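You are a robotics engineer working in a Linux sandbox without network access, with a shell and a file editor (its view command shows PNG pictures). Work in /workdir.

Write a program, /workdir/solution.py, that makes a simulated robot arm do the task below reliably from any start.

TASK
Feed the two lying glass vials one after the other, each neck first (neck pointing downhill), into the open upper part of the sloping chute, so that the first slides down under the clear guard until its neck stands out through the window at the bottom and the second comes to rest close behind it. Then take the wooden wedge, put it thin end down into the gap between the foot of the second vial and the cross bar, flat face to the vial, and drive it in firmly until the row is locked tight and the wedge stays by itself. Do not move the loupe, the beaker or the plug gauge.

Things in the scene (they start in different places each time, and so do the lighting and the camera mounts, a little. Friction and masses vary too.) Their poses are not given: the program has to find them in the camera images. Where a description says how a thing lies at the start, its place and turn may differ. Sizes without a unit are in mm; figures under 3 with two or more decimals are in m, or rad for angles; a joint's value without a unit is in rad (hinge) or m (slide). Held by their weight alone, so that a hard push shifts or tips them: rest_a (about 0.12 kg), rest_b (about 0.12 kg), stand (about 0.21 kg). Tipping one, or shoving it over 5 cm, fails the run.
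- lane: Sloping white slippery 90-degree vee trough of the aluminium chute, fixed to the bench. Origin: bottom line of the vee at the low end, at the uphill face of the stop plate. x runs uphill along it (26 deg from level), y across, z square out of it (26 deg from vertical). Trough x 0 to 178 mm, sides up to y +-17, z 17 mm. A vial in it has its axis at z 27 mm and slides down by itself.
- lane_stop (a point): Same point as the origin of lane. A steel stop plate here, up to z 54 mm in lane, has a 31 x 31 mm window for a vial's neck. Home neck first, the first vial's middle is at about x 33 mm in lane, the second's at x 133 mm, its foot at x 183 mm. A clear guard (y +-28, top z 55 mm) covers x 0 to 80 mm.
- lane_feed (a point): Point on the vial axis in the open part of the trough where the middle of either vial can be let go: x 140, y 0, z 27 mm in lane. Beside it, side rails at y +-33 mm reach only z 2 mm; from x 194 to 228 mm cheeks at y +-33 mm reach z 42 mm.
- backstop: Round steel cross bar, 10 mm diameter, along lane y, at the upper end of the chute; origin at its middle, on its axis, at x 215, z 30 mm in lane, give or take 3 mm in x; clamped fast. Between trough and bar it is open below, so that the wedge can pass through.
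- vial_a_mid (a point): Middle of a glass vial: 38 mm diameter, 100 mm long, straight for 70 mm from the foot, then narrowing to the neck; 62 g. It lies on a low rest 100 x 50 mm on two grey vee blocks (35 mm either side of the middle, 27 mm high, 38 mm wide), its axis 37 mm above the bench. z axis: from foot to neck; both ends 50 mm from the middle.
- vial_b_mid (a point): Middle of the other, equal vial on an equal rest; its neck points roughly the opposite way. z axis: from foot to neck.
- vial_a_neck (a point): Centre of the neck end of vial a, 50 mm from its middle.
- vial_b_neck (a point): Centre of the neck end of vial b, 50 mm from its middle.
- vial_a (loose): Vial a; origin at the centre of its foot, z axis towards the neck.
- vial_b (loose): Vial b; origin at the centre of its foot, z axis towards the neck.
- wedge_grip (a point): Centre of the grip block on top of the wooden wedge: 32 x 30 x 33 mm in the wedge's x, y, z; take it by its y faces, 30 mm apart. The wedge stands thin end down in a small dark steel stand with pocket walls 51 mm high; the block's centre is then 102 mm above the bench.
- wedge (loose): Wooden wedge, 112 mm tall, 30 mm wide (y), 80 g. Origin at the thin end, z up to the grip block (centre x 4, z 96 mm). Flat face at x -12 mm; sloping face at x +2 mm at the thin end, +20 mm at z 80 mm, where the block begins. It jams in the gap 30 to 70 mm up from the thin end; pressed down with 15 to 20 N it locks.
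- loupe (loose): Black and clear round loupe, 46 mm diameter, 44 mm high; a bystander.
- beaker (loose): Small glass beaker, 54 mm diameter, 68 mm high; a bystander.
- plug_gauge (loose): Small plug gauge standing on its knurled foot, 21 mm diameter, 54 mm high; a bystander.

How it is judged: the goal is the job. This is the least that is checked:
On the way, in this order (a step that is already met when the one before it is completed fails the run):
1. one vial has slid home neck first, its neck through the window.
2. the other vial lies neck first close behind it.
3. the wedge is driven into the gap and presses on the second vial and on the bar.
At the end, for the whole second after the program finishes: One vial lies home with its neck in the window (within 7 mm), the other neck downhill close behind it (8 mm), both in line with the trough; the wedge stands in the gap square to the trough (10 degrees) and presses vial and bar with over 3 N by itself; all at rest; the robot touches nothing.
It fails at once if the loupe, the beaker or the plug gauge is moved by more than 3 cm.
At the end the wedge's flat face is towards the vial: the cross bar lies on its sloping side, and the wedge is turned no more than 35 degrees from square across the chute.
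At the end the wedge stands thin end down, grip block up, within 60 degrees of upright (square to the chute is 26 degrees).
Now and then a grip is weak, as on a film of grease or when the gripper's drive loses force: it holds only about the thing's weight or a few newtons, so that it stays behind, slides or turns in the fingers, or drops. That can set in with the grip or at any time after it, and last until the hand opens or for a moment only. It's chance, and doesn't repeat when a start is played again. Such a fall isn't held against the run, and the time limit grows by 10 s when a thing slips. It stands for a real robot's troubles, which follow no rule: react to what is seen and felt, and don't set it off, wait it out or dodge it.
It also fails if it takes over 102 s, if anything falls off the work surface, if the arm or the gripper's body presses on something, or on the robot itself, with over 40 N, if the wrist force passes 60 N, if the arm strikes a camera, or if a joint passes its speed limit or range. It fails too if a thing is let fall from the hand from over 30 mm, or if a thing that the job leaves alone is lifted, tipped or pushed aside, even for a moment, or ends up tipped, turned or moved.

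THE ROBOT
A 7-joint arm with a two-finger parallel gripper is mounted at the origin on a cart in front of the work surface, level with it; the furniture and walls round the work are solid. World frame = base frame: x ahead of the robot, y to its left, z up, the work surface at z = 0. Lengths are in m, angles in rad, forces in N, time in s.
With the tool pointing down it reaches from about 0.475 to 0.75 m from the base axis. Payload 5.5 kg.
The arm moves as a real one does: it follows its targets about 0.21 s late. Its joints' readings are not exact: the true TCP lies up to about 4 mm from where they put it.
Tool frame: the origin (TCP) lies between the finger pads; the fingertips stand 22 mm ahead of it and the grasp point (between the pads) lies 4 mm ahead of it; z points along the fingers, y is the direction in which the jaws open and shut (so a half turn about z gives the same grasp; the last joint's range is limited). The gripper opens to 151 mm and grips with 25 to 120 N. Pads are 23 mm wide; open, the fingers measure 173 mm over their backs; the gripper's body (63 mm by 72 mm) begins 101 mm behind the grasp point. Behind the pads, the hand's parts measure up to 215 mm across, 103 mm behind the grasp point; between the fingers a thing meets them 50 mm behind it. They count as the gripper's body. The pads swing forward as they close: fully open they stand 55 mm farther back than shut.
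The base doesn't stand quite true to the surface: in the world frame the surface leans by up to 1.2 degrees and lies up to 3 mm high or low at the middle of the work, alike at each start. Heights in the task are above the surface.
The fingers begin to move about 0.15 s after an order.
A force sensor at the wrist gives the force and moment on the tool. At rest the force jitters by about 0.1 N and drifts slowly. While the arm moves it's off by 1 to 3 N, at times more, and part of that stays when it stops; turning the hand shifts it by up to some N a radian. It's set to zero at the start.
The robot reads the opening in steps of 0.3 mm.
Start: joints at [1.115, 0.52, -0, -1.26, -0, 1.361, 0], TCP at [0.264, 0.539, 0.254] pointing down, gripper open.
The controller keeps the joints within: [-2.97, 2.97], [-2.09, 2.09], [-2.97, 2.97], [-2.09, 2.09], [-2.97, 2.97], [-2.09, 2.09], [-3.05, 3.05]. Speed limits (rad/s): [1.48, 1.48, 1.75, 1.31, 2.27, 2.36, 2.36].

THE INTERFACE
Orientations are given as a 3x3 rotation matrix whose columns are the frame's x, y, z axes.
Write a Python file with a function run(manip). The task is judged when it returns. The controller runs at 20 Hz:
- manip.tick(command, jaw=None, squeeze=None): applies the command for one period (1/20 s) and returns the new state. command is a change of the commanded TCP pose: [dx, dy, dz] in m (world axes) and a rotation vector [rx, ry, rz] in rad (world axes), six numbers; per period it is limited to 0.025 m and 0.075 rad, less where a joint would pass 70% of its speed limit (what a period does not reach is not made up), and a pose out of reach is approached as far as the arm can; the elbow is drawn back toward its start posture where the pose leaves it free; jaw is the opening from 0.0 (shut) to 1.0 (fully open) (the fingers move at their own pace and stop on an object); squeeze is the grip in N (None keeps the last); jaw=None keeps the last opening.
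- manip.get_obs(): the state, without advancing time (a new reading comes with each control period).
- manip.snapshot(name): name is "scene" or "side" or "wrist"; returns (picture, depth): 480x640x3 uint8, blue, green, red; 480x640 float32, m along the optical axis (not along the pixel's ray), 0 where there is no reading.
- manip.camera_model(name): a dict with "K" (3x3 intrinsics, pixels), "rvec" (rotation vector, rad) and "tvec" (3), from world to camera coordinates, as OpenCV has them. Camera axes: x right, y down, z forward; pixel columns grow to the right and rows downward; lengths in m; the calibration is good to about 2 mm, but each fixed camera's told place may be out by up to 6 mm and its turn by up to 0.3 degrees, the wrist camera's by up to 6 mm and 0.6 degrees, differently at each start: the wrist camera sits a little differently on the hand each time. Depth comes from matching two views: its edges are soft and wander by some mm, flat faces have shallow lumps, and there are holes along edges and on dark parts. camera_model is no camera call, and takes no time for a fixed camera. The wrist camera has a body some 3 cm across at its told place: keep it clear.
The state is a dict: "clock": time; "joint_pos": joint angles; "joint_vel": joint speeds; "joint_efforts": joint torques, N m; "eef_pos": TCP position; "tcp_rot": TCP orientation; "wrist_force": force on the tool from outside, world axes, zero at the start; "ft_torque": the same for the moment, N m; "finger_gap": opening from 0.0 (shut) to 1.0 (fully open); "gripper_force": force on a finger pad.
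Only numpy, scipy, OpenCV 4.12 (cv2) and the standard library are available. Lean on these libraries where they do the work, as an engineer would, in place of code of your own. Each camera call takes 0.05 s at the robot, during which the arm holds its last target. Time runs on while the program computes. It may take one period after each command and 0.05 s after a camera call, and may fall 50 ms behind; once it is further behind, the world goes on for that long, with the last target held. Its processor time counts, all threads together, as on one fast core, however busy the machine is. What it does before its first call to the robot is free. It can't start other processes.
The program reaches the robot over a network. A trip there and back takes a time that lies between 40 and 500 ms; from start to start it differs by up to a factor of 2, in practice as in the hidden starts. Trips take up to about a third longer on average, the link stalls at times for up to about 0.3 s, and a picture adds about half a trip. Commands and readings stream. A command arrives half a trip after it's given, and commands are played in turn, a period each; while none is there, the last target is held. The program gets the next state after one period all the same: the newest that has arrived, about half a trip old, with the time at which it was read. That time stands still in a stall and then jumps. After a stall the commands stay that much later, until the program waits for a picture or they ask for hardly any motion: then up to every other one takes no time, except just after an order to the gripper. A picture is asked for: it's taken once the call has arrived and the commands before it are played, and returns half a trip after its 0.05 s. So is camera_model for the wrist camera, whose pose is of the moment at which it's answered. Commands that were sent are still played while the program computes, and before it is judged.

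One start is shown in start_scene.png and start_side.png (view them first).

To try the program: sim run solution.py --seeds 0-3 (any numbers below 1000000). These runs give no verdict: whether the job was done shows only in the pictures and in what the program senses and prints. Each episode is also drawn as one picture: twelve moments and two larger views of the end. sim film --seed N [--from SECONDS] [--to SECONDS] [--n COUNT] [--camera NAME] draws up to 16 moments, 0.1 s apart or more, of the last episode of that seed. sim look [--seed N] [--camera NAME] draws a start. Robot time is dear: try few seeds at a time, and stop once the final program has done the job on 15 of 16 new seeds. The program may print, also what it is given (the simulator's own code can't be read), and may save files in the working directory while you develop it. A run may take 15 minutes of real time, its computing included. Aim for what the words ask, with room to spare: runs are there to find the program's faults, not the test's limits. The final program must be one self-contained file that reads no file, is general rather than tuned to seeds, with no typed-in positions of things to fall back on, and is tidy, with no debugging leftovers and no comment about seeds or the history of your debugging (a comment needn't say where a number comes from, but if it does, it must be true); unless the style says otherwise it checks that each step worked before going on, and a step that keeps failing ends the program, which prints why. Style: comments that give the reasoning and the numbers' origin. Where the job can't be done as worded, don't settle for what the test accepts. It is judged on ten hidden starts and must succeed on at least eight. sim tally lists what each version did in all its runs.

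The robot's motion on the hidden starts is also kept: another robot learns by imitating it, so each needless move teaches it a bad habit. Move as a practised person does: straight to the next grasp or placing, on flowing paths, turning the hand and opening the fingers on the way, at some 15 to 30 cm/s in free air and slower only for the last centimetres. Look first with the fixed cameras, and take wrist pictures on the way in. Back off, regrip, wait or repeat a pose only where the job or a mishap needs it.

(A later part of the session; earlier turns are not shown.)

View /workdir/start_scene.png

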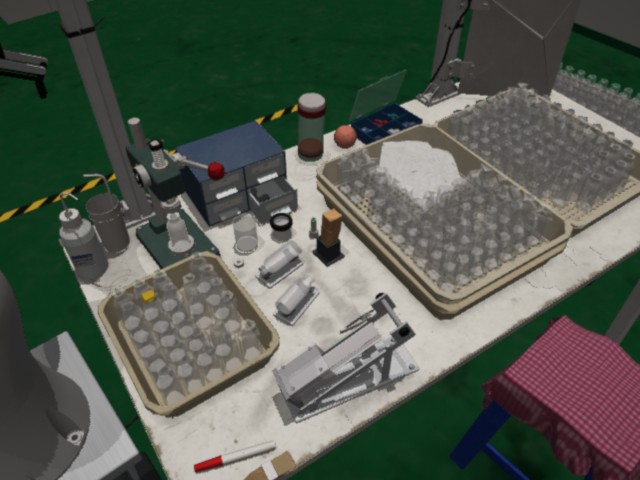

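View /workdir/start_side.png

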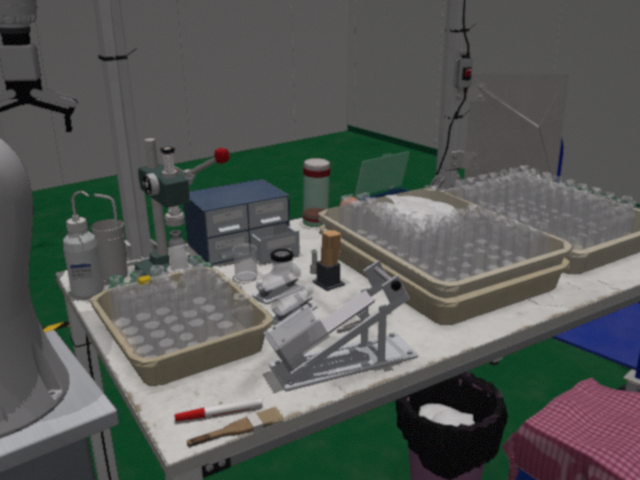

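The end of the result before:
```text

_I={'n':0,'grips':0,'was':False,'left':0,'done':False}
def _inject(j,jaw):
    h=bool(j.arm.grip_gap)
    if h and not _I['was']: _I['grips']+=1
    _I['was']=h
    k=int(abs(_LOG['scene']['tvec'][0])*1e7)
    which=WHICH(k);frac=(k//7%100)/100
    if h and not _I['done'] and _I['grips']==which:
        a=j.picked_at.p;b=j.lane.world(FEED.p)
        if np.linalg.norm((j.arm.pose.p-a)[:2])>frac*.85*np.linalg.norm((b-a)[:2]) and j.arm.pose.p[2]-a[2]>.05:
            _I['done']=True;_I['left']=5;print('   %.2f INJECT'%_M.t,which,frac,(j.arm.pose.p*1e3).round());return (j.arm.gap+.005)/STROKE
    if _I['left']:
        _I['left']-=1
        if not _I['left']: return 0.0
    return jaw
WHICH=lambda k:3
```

```bash
cd /workdir && sed -i 's/^WHICH=.*/WHICH=lambda k:1+k%2/' inj.py && python3 mkdev.py inj.py && sim run dev.py --seeds 28,29 2>&1 | grep -v 'drawn\|release\|seat err'
```

```text
seed 28: ran (29.38 s, 1.07 s of it while the program computed)
  peaks (forces smoothed over 0.04 s; joint_speed as a share of its limit): {'wrist_N': 17.73, 'joint_speed': 0.59}
  printed:
    tag -0.50459
    0.00 feed_vial
       grasp roll 0.0 z [-0.16 -0.   -0.99] x [ 0.99  0.   -0.16] 0.068 room 0.025 [6. 0. 8.] body 0.000
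    5.83 grip
       gap 35.6 force 45.1
    9.90 feed_vial
       grasp roll 8.0 z [-0.07  0.   -1.  ] x [-1.    0.    0.07] 0.068 room 0.016 [ 6. -0.  8.] body 0.000
    11.85 open_trough
        free
    13.43 grip
       gap 35.3 force 44.7
       16.18 INJECT 2 0.42 [539. -95. 174.]
       16.48 WEAK True 1.9 [ 535. -126.  175.]
       16.83 WEAK False 0.0 [ 529. -172.  176.]
    16.8 s: it slipped out of the fingers
    17.27 survey
    20.42 open_trough
        free
       20.42 fit vial_ 509 0.85 [ 524.6 -201.2   18.5] d [-0.1 -0.4 -2.6] [ 0.   5.9 -1. ] yaw -17 c 91
       20.42 fit vial_ 600 0.99 [ 525.4 -201.4   17.9] d [-0.8  0.4 -3.1] [ 0.   3.2 -1. ] yaw 163 c 35
       20.42 fit vial_ 534 0.99 [ 503.7 -194.7   17.5] d [10.2 11.7 -2.9] [ -0.   -3.2 -19.4] yaw -17 c 46
       20.42 fit vial_ 496 0.86 [ 513.7 -197.9   18. ] d [-20.   -8.1  -2. ] [  0.    5.2 -19.6] yaw 163 c 72
       20.42 fit vial_ 200 0.57 [ 682.1 -138.3   33.3] d [8.6 5.2 5.6] [  0.    7.1 -22.6] yaw -87 c 109
       20.42 fit vial_ 236 0.64 [ 684.2 -117.9   27.9] d [  8.4 -16.6  11. ] [ -0.   -0.8 -32.6] yaw 80 c 112
       20.42 fit vial_ 190 0.52 [442.8  73.3  56.3] d [ 4.3  1.7 15.1] [-0.  -0.1 -2.4] yaw -83 c 110
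       20.42 fit vial_ 210 0.6 [444.8  54.9  64.4] d [-24.5  -0.8  15.1] [-0.  -0.5 -6.8] yaw 92 c 98
       20.42 fit vial_ 600 0.99 [ 525.4 -201.5   17.9] d [-20.    0.1   0. ] [ 0.   0.1 -0.1] yaw 163 c 33
       20.42 fit vial_ 541 0.99 [ 505.3 -195.3   17.6] d [-1.1 -0.1  0.1] [-0.   0.5  0.2] yaw -17 c 48
    20.42 feed_vial
       grasp roll 16.0 z [-0.16  0.   -0.99] x [-0.99  0.    0.16] 0.044 room 0.003 [ 7. -0. 12.] body 0.000
       22.29 fit vial_ 3523 1.0 [ 525.  -200.    16.7] d [ 0.8 -1.2 -1.2] [ 0.  -0.5  0.2] yaw 163 c 29
       22.29 fit vial_ 2514 0.71 [ 520.1 -197.9   17. ] d [-6.1  1.8 -0.7] [ 0.   5.4 -5.8] yaw -23 c 111
    22.29 open_trough
        free
    23.94 grip
       24.28 FORCE [-3.  1. 28.] [ 519.3 -194.7   28.8]
       gap 35.3 force 44.2
       26.99 WEAK True 9.3 [ 522. -178.  176.]
       27.64 fit vial_ 5624 1.0 [ 519.2 -229.2  170. ] d [1.8 0.1 0.5] [-0.   0.1 -0.1] yaw -16 c 27
       27.64 fit lane_ 10615 0.97 [ 427.1 -245.3   28. ] d [-1.2  0.7 -0.6] [ 0.2 -0.1 -0.2] yaw -17 c 44
    the grip is weak; letting the vial go early
    Traceback (most recent call last):
      File "/workdir/dev.py", line 970, in feed_vial
        arm.move(over, goal @ shift(z=0.025) @ hold, goal @ hold, last_speed=0.04, bump=20, watch=self.mind_grip)
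        ~~~~~~~~^^^^^^^^^^^^^^^^^^^^^^^^^^^^^^^^^^^^^^^^^^^^^^^^^^^^^^^^^^^^^^^^^^^^^^^^^^^^^^^^^^^^^^^^^^^^^^^^^
      File "/workdir/dev.py", line 552, in move
        watch()
        ~~~~~^^
      File "/workdir/dev.py", line 943, in mind_grip
        raise WeakGrip("the grip is weak")
    program.WeakGrip: the grip is weak
    
    During handling of the above exception, another exception occurred:
    
    Traceback (most recent call last):
      File "/workdir/dev.py", line 1199, in run
        _run(_M(manip))
        ~~~~^^^^^^^^^^^
      File "/workdir/dev.py", line 1141, in run
        Job(manip).do()
        ~~~~~~~~~~~~~^^
      File "/workdir/dev.py", line 1128, in do
        self.feed_vial()
        ~~~~~~~~~~~~~~^^
      File "/workdir/dev.py", line 1176, in g
        r=f(self,*a,**k)
      File "/workdir/dev.py", line 974, in feed_vial
        arm.move(*[over] * aside, goal @ shift(z=grasp.slide - 0.002) @ hold, first_speed=0.2, bump=20)
                  ~~~~~~~^~~~~~~
    TypeError: can't multiply sequence by non-int of type 'numpy.bool'
seed 29: ran (17.58 s, 3.13 s of it while the program computed)
  peaks (forces smoothed over 0.04 s; joint_speed as a share of its limit): {'wrist_N': 7.67, 'joint_speed': 0.58}
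  printed:
    tag -0.52782
    0.00 feed_vial
       grasp roll 0.0 z [-0.16 -0.   -0.99] x [ 0.99  0.   -0.16] 0.068 room 0.023 [6. 0. 8.] body 0.000
    5.75 grip
       gap 35.6 force 44.8
       7.55 INJECT 1 0.28 [ 538. -167.  173.]
       7.85 WEAK True 0.0 [ 522. -218.  177.]
    8.2 s: the thing in the fingers cannot be made out
    8.00 put_back
       8.34 WEAK False 0.0 [ 518. -234.  178.]
    8.6 s: it slipped out of the fingers
    8.64 survey
    9.86 open_trough
        free
       9.86 fit vial_ 559 0.75 [566.8  13.6  34.2] d [-10.    5.4  -1.8] [ 0.  -2.5  6.2] yaw 16 c 106
       9.86 fit vial_ 662 0.88 [562.6  12.9  34. ] d [14.1 -5.4 -3.2] [-0.  13.9  2.9] yaw -168 c 66
       9.86 fit vial_ 634 0.81 [534.    6.6  35. ] d [-8.9  8.5  3.2] [-0.  10.2  1.1] yaw 12 c 84
       9.86 fit vial_ 605 0.76 [533.2   5.9  35.8] d [ 9.7 -8.   4.1] [-0.  -2.2 -3.2] yaw -172 c 110
       9.86 fit vial_ 564 0.88 [467.   -1.8  16.7] d [ 2.  12.3 -3.2] [-0.   7.1 19.3] yaw 87 c 62
       9.86 fit vial_ 469 0.74 [468.2   1.3  17.4] d [ -5.4 -12.4  -3. ] [-0.   1.1 17. ] yaw -95 c 115
       9.86 fit vial_ 326 0.51 [442.2 187.6  13.5] d [ 8.4 11.8  1.5] [-0.   7.9  3. ] yaw 59 c 151
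       9.86 fit vial_ 327 0.5 [446.5 195.   11.9] d [-17.  -12.4   1.4] [-0.   1.9  8.9] yaw -115 c 152
       9.86 fit vial_ 710 0.87 [562.2  12.8  34.1] d [-19.5   0.    0.1] [-0.   0.1  0. ] yaw -167 c 60
       9.86 fit vial_ 640 0.85 [544.2   8.6  34.9] d [ 1.1 -0.2  0.1] [-0.   0.7  1. ] yaw 14 c 83
       9.86 fit vial_ 456 0.74 [468.    1.9  17.5] d [-3.7  4.6 -6.3] [-0.   8.1  3.6] yaw -96 c 117
       9.86 fit vial_ 557 0.89 [466.9  -2.   16.8] d [-0.3 -4.1 -7. ] [ 0.  -0.3  6.4] yaw 87 c 56
       9.86 fit vial_ 171 0.62 [ 377.9 -121.1   70.9] d [-2.5  5.5  0. ] [ 0. -2.  5.] yaw 174 c 79
       9.86 fit vial_ 170 0.61 [ 366.1 -118.6   70.8] d [-9.5 -5.4  1.2] [-0.   7.9  0.5] yaw -11 c 85
       9.86 fit vial_ 160 0.46 [432.8  31.1  64.2] d [10.4  3.8  5.8] [ 0.   4.  -4.4] yaw -52 c 124
       9.86 fit vial_ 177 0.53 [431.3  29.2  61.5] d [-12.   -1.4   3.6] [ 0.  -8.6 15.3] yaw 152 c 113
       9.86 fit vial_ 241 0.59 [450.2 -16.4  35.8] d [ 4.3 11.4  2.3] [-0.  10.7  2.6] yaw -4 c 129
       9.86 fit vial_ 219 0.55 [455.3 -16.8  30.5] d [-11.6 -11.6   1.3] [  0.  -11.1   3.1] yaw 177 c 132
       9.86 fit vial_ 564 0.89 [466.9  -1.6  16.7] d [-19.6  -0.   -0. ] [-0.   0.1  0.1] yaw 87 c 58
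       9.86 fit vial_ 502 0.88 [468.1  18.1  16.7] d [-0.1  0.1  0.2] [ 0.   0.7 -0.5] yaw -94 c 69
    9.86 feed_vial
       grasp roll 24.0 z [-0.24 -0.   -0.97] x [ 0.97  0.   -0.24] 0.044 room -0.011 [21.  0.  8.] body 0.000
    10.0 s: there is no room for the fingers where it lies
    9.86 survey
    10.79 open_trough
        free
       10.79 fit vial_ 608 0.75 [563.4  11.2  34.1] d [-2.1  6.4 -0.9] [-0.   0.6  4.3] yaw 17 c 106
       10.79 fit vial_ 689 0.86 [564.4  12.   33.6] d [ 0.8 -6.9 -1.1] [ 0.   6.5 -0.7] yaw -168 c 68
       10.79 fit vial_ 543 0.91 [470.3  18.2  16.3] d [-4.9 -8.3 -4.9] [-0.  -0.4 -9.7] yaw -94 c 66
       10.79 fit vial_ 605 0.9 [469.   -2.9  16.3] d [-15.9  11.9  -4.6] [ 0.   1.2 -9.6] yaw 86 c 58
       10.79 fit vial_ 247 0.51 [438.9 161.2   8.2] d [-3.1  0.3 -1.8] [ 0.   2.5 -4.6] yaw -32 c 152
       10.79 fit vial_ 232 0.47 [441.8 160.8   8.6] d [ 0.6 -1.2 -0.9] [ 0.   7.1 -4.4] yaw 149 c 157
       10.79 fit vial_ 606 0.91 [469.   -3.3  16.2] d [16.5  5.9 -5.5] [-0.   0.  10.9] yaw 87 c 57
       10.79 fit vial_ 509 0.75 [470.   -5.1  16.4] d [-15.1  -4.5  -5.3] [-0.   9.6  8.6] yaw -96 c 112
       10.79 fit vial_ 581 0.76 [551.4   8.9  34.5] d [-6.6  0.3  0.3] [ 0.   1.6 -1.6] yaw -169 c 91
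       10.79 fit vial_ 633 0.86 [543.3   7.4  34.6] d [-1.7 -0.1  0.1] [-0.   0.6  0.4] yaw 13 c 76
       10.79 fit vial_ 607 0.89 [469.   -3.1  16.3] d [10.8  5.9 -5.1] [-0.   9.3  4.3] yaw 86 c 60
       10.79 fit vial_ 504 0.73 [469.9  -4.1  16.4] d [-10.   -4.8  -4.8] [-0.   0.3  2. ] yaw -96 c 114
       10.79 fit vial_ 232 0.49 [435.9 161.7   6.8] d [ 4.   3.8 -2.6] [  0.    4.9 -11. ] yaw -29 c 152
       10.79 fit vial_ 228 0.47 [438.5 162.4   9.2] d [-5.9 -5.3  0.1] [  0.    3.7 -13.3] yaw 149 c 157
       10.79 fit vial_ 172 0.58 [412.8  41.6  87.4] d [ 8.6  3.6 15.5] [ 0.   8.7 -3.8] yaw 2 c 88
       10.79 fit vial_ 141 0.47 [413.6  43.6  82.4] d [-11.1  -5.4  11.1] [ -0.  -1. -16.] yaw 169 c 99
       10.79 fit vial_ 205 0.59 [345.8  91.1  62.5] d [-20.3  -1.3   4.1] [  0.   11.7 -19.5] yaw -12 c 107
       10.79 fit vial_ 252 0.67 [349.5  91.5  56.2] d [13.5  4.2  4.2] [ -0.  -12.4 -13.5] yaw 175 c 101
       10.79 fit vial_ 607 0.89 [469.   -2.8  16.3] d [-19.6   0.    0. ] [-0.   0.2  0. ] yaw 86 c 59
       10.79 fit vial_ 543 0.91 [470.3  18.3  16.4] d [-1.5 -0.1  0.2] [-0.   0.8  0.1] yaw -94 c 67
    10.79 feed_vial
       grasp roll 24.0 z [-0.07 -0.   -1.  ] x [ 1.    0.   -0.07] 0.044 room -0.011 [20.  0. 12.] body 0.000
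    11.1 s: there is no room for the fingers where it lies
    10.79 survey
    11.88 open_trough
        free
       11.88 fit vial_ 591 0.74 [566.   11.6  33.9] d [-3.5  6.8 -0.2] [-0.   1.4  3.3] yaw 17 c 107
       11.88 fit vial_ 696 0.87 [564.   12.   33.6] d [ 5.4 -7.6 -0.7] [ 0.   6.4 -2.3] yaw -168 c 62
       11.88 fit vial_ 582 0.88 [470.5  16.8  16.3] d [-0.1 -7.4 -4.8] [ 0.   1.  -7.3] yaw -93 c 74
       11.88 fit vial_ 636 0.87 [469.3  -2.3  16.2] d [-18.9  10.   -4.9] [ 0.   0.  -7.8] yaw 86 c 65
       11.88 fit vial_ 591 0.72 [522.3   3.1  35. ] d [-2.4  7.7  5.6] [-0.  15.9  1.9] yaw 12 c 104
       11.88 fit vial_ 553 0.67 [525.7   3.6  34.3] d [-0.7 -7.6  4.1] [ 0.  -3.4  0.9] yaw -169 c 126
       11.88 fit vial_ 636 0.87 [469.3  -2.6  16.2] d [ 9.4  4.3 -6.1] [-0.   3.6  6.1] yaw 86 c 70
       11.88 fit vial_ 511 0.69 [470.2  -3.9  17. ] d [-8.3 -3.1 -5.2] [-0.   5.5  1.9] yaw -98 c 121
       11.88 fit vial_ 570 0.76 [550.1   8.6  34.5] d [-5.7  0.4  0.3] [ 0.   1.3 -1.7] yaw -170 c 90
       11.88 fit vial_ 637 0.87 [542.    7.3  34.7] d [-2.5 -0.1  0.2] [-0.   0.9 -0. ] yaw 12 c 64
       11.88 fit vial_ 638 0.87 [469.2  -2.4  16.2] d [ 6.6  4.6 -5.4] [-0.   5.2  4.6] yaw 86 c 64
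       11.88 fit vial_ 500 0.67 [470.4  -4.   17. ] d [-5.4 -3.2 -4.5] [-0.   4.1 -0.1] yaw -99 c 120
       11.88 fit vial_ 168 0.41 [442.7 170.4  22.6] d [ 2.1 -0.7  8.4] [-0.   0.9  8. ] yaw 20 c 148
       11.88 fit vial_ 189 0.45 [460.3 175.7  13.9] d [-22.3  -1.    9. ] [ 0.  -1.8  9.3] yaw -158 c 147
       11.88 fit vial_ 263 0.51 [448.8  16.2  40.8] d [ 4.6  4.1 17.1] [ 0.  -5.   9.3] yaw -71 c 153
       11.88 fit vial_ 270 0.54 [452.3  15.1  27.6] d [-6.  -7.4  4. ] [ 0.  -5.2 16. ] yaw 116 c 152
       11.88 fit vial_ 143 0.7 [ 384.6 -121.9   67.8] d [-8.3 -1.  -4. ] [ 0.  -5.5  5. ] yaw 0 c 61
       11.88 fit vial_ 152 0.71 [ 385.9 -123.6   69.1] d [ 7.3  2.6 -2.4] [ 0.  11.  -1.5] yaw 173 c 60
       11.88 fit vial_ 639 0.87 [469.4  -2.   16.2] d [-19.5  -0.1   0. ] [0.  0.1 0. ] yaw 86 c 67
       11.88 fit vial_ 580 0.87 [470.4  17.   16.4] d [ 0.6 -0.   0.2] [-0.   1.2  0.5] yaw -93 c 72
    11.88 feed_vial
       grasp roll 24.0 z [-0.16 -0.   -0.99] x [ 0.99  0.   -0.16] 0.044 room -0.011 [20.  0.  8.] body 0.000
    12.2 s: there is no room for the fingers where it lies
    11.88 survey
    13.10 open_trough
        free
       13.10 fit vial_ 590 0.79 [569.1  12.5  33.6] d [-4.5  5.7 -1.2] [-0.   0.1  8.3] yaw 19 c 98
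       13.10 fit vial_ 685 0.9 [564.5  12.1  33.6] d [ 9.  -6.  -1.9] [-0.   8.7  1.8] yaw -168 c 55
       13.10 fit vial_ 630 0.81 [532.3   5.4  34.7] d [-6.1  8.2  3.4] [-0.  12.8  2.5] yaw 11 c 87
       13.10 fit vial_ 586 0.76 [532.6   4.9  34.8] d [ 5.9 -7.7  3.5] [-0.  -3.4 -0.4] yaw -172 c 111
       13.10 fit vial_ 605 0.87 [469.4  -2.6  16.1] d [ 3.2  2.4 -6.2] [-0.   1.7  3.6] yaw 86 c 61
       13.10 fit vial_ 507 0.73 [470.   -3.6  16.6] d [-2.3 -1.7 -5.7] [-0.   7.5  1. ] yaw -96 c 113
       13.10 fit vial_ 286 0.81 [409.1  64.5  71.7] d [-18.   12.    3.3] [-0.  -3.7 -6.2] yaw 51 c 78
       13.10 fit vial_ 241 0.67 [418.5  75.8  61.9] d [ 0.6 -9.9  4.8] [ 0.   5.4 -7. ] yaw -130 c 85
       13.10 fit vial_ 698 0.89 [564.2  12.   33.6] d [-19.7  -0.   -0. ] [-0.   0.1  0. ] yaw -168 c 58
       13.10 fit vial_ 622 0.87 [544.5   7.8  34.6] d [-0.5 -0.   0.2] [-0.   0.8  0.1] yaw 12 c 73
       13.10 fit vial_ 540 0.87 [470.6  18.2  16.3] d [-0.3 -5.4 -4.4] [ 0.   0.7 -4.3] yaw -93 c 74
       13.10 fit vial_ 606 0.87 [469.4  -2.5  16.1] d [-20.4   7.   -4.5] [ 0.   0.5 -4.7] yaw 86 c 64
       13.10 fit vial_ 154 0.42 [419.2 171.3  22.8] d [-2.8  2.7  7. ] [ -0.   -0.9 -10.8] yaw -4 c 122
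       13.10 fit vial_ 170 0.51 [422.4 175.1  15.4] d [ 2.  -6.1 -1.2] [-0.  -1.2 -7.8] yaw 179 c 103
       13.10 fit vial_ 315 0.58 [456.8 191.    2.3] d [11.4  1.8 -7.1] [ 0.  -3.2 11.7] yaw 77 c 145
       13.10 fit vial_ 295 0.49 [450.2 195.2  10.3] d [-11.2  -9.5   1. ] [-0.   3.5  7.9] yaw -107 c 154
       13.10 fit vial_ 238 0.47 [444.8  37.   46.9] d [  8.7 -10.7  10.8] [ 0.   2.5 -4.2] yaw -40 c 159
       13.10 fit vial_ 202 0.42 [442.9  39.2  52.9] d [-3.  10.  14.1] [-0.   8.8  3.3] yaw 149 c 170
       13.10 fit vial_ 608 0.87 [469.3  -1.7  16.2] d [-19.3   0.1   0.1] [ 0.   0.1 -0.3] yaw 86 c 65
       13.10 fit vial_ 543 0.87 [470.6  18.   16.3] d [-0.5 -0.2  0.2] [-0.   1.3  0.5] yaw -93 c 72
    13.10 feed_vial
       grasp roll 24.0 z [-0.16 -0.   -0.99] x [ 0.99  0.   -0.16] 0.044 room -0.010 [21.  0. 12.] body 0.000
    13.4 s: there is no room for the fingers where it lies
    13.10 survey
    14.26 open_trough
        free
       14.26 fit vial_ 604 0.83 [533.7   5.9  34.7] d [-4.8  7.4  2.2] [ 0.  -2.5 16.2] yaw 11 c 78
       14.26 fit vial_ 536 0.74 [533.6   5.4  35.1] d [ 4.8 -6.9  2.6] [-0.   8.  10.7] yaw -175 c 113
       14.26 fit vial_ 506 0.72 [470.   -6.   16.4] d [-8.6 -7.1 -4.4] [ 0.  -1.9  5.5] yaw -96 c 113
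       14.26 fit vial_ 604 0.86 [469.4  -2.8  16.2] d [11.6  8.4 -5.2] [-0.  11.7  8.4] yaw 86 c 67
       14.26 fit vial_ 550 0.9 [470.6  16.6  16.2] d [-0.6  3.5 -7.3] [ -0.   -4.1 -25.3] yaw -94 c 74
       14.26 fit vial_ 608 0.88 [469.3  -2.5  16.3] d [-16.7   4.6  -5.6] [  0.    5.4 -25.1] yaw 86 c 67
       14.26 fit vial_ 486 0.81 [580.2  16.5  31.9] d [-13.4   8.6  -0.8] [ 0.   8.1 -5.6] yaw 21 c 95
       14.26 fit vial_ 526 0.84 [580.   16.   32.6] d [13.9 -8.4 -0.2] [  0.    3.1 -13. ] yaw -166 c 74
       14.26 fit vial_ 608 0.87 [469.4  -2.5  16.3] d [-20.   -0.1  -0. ] [ 0.   0.2 -0.1] yaw 86 c 67
       14.26 fit vial_ 548 0.89 [470.9  16.5  16.2] d [0.9 0.3 0.1] [ 0.   1.  -0.9] yaw -95 c 70
       14.26 fit vial_ 623 0.79 [556.1   9.1  34.6] d [3.9 6.7 1.4] [-0.   5.6  3.1] yaw 17 c 96
       14.26 fit vial_ 692 0.87 [564.2  12.1  33.7] d [-12.6  -7.6   0.5] [-0. -2. -2.] yaw -168 c 64
       14.26 fit vial_ 230 0.52 [442.9 193.3  15.7] d [11.2 11.1  3. ] [ 0.  -2.7 10.3] yaw 50 c 146
       14.26 fit vial_ 240 0.54 [442.2 192.2  16.5] d [ -9.6 -10.6   3.1] [-0.  15.4 15. ] yaw -126 c 154
       14.26 fit vial_ 171 0.57 [ 370.4 -119.1   69.9] d [-11.2  -4.    2. ] [-0.   4.  11.7] yaw -13 c 85
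       14.26 fit vial_ 177 0.67 [ 381.7 -121.9   70.2] d [-0.3  1.9  2.1] [-0.   3.  15.1] yaw 171 c 77
       14.26 fit vial_ 275 0.78 [355.7 120.8  28.6] d [ 4.   1.9 -5.5] [-0.   2.6  8.9] yaw -52 c 70
       14.26 fit vial_ 263 0.75 [355.8 120.9  28.6] d [-3.9 -2.  -5.6] [ 0.  -0.5  8.8] yaw 125 c 74
       14.26 fit vial_ 689 0.88 [564.4  12.1  33.6] d [-20.2   0.   -0.1] [-0.  -0.1  0.2] yaw -168 c 61
       14.26 fit vial_ 591 0.8 [550.3   8.8  34.3] d [ 5.6 -0.4  0.1] [-0.   1.1  1.1] yaw 13 c 86
    14.26 feed_vial
       grasp roll 24.0 z [-0.16 -0.   -0.99] x [ 0.99  0.   -0.16] 0.044 room -0.010 [21.  0. 12.] body 0.000
    14.6 s: there is no room for the fingers where it lies
    14.26 survey
    15.47 open_trough
        free
       15.47 fit vial_ 584 0.74 [569.1  12.7  33.5] d [-8.3  6.8 -0.7] [ 0.  -1.4  6.6] yaw 19 c 106
       15.47 fit vial_ 703 0.89 [564.7  12.2  33.7] d [12.7 -7.3 -1.4] [-0.   8.9  0.4] yaw -167 c 61
       15.47 fit vial_ 650 0.81 [531.9   5.4  34.7] d [-7.6  8.4  4.5] [-0.  13.9  4.8] yaw 11 c 88
       15.47 fit vial_ 595 0.74 [532.1   4.8  35.2] d [ 7.4 -7.8  5. ] [ 0.  -4.8  1.8] yaw -172 c 115
       15.47 fit vial_ 553 0.88 [470.6  16.7  16.3] d [-7.9 -8.2 -4.6] [  0.    0.7 -15.8] yaw -93 c 74
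       15.47 fit vial_ 614 0.88 [469.4  -2.8  16.2] d [-10.9  13.6  -4.6] [  0.    0.6 -15.6] yaw 87 c 62
       15.47 fit vial_ 211 0.39 [448.5  22.7  48.2] d [-9.3  6.7  8.6] [  0.    4.9 -20.3] yaw -38 c 172
       15.47 fit vial_ 231 0.43 [454.3  19.4  46.6] d [ 3.3 -4.7 11.3] [ -0.   -4.4 -21.1] yaw 141 c 168
       15.47 fit vial_ 706 0.87 [564.   12.1  33.8] d [-19.2  -0.1   0. ] [ 0.   0.3 -0.2] yaw -167 c 60
       15.47 fit vial_ 636 0.86 [546.    7.9  34.6] d [ 0.8 -0.1  0. ] [-0.   0.5  0.4] yaw 13 c 76
       15.47 fit vial_ 614 0.88 [469.4  -3.2  16.1] d [ 0.3  2.6 -6.2] [-0.   2.4  3. ] yaw 87 c 57
       15.47 fit vial_ 518 0.74 [469.7  -3.2  16.4] d [-0.3 -2.4 -5.9] [-0.   6.9  1.3] yaw -95 c 111
       15.47 fit vial_ 209 0.54 [ 684.7 -136.5   40.8] d [3.3 6.9 4.6] [ 0.   4.6 -9.8] yaw -15 c 117
       15.47 fit vial_ 192 0.54 [ 695.5 -139.    42.8] d [-14.5  -5.5   4. ] [  0.    0.8 -13.2] yaw 161 c 112
       15.47 fit vial_ 266 0.52 [446.9 194.   10.5] d [ 8.   8.7 -0.3] [-0.   0.6  8.4] yaw 67 c 148
       15.47 fit vial_ 295 0.58 [448.  200.9  12. ] d [-13.9 -11.4   2.8] [-0.   5.6  3. ] yaw -119 c 143
       15.47 fit vial_ 135 0.65 [ 392.2 -121.8   68.5] d [-2.7 -2.2  0. ] [ 0.  -2.8  3.8] yaw -4 c 60
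       15.47 fit vial_ 146 0.68 [ 386.9 -123.5   69.4] d [ 7.8  4.6 -0.3] [ 0.  10.7 -1.1] yaw 171 c 61
       15.47 fit vial_ 616 0.87 [469.4  -2.7  16.1] d [-19.5   0.    0. ] [0.  0.  0.1] yaw 87 c 62
       15.47 fit vial_ 550 0.87 [470.7  16.5  16.1] d [0.2 0.1 0.1] [ 0.   1.  -0.2] yaw -94 c 75
    15.47 feed_vial
       grasp roll 24.0 z [-0.16 -0.   -0.99] x [ 0.99  0.   -0.16] 0.044 room -0.011 [20.  0.  8.] body 0.000
    15.8 s: there is no room for the fingers where it lies
    stopped: too many tries have failed
2 run
```

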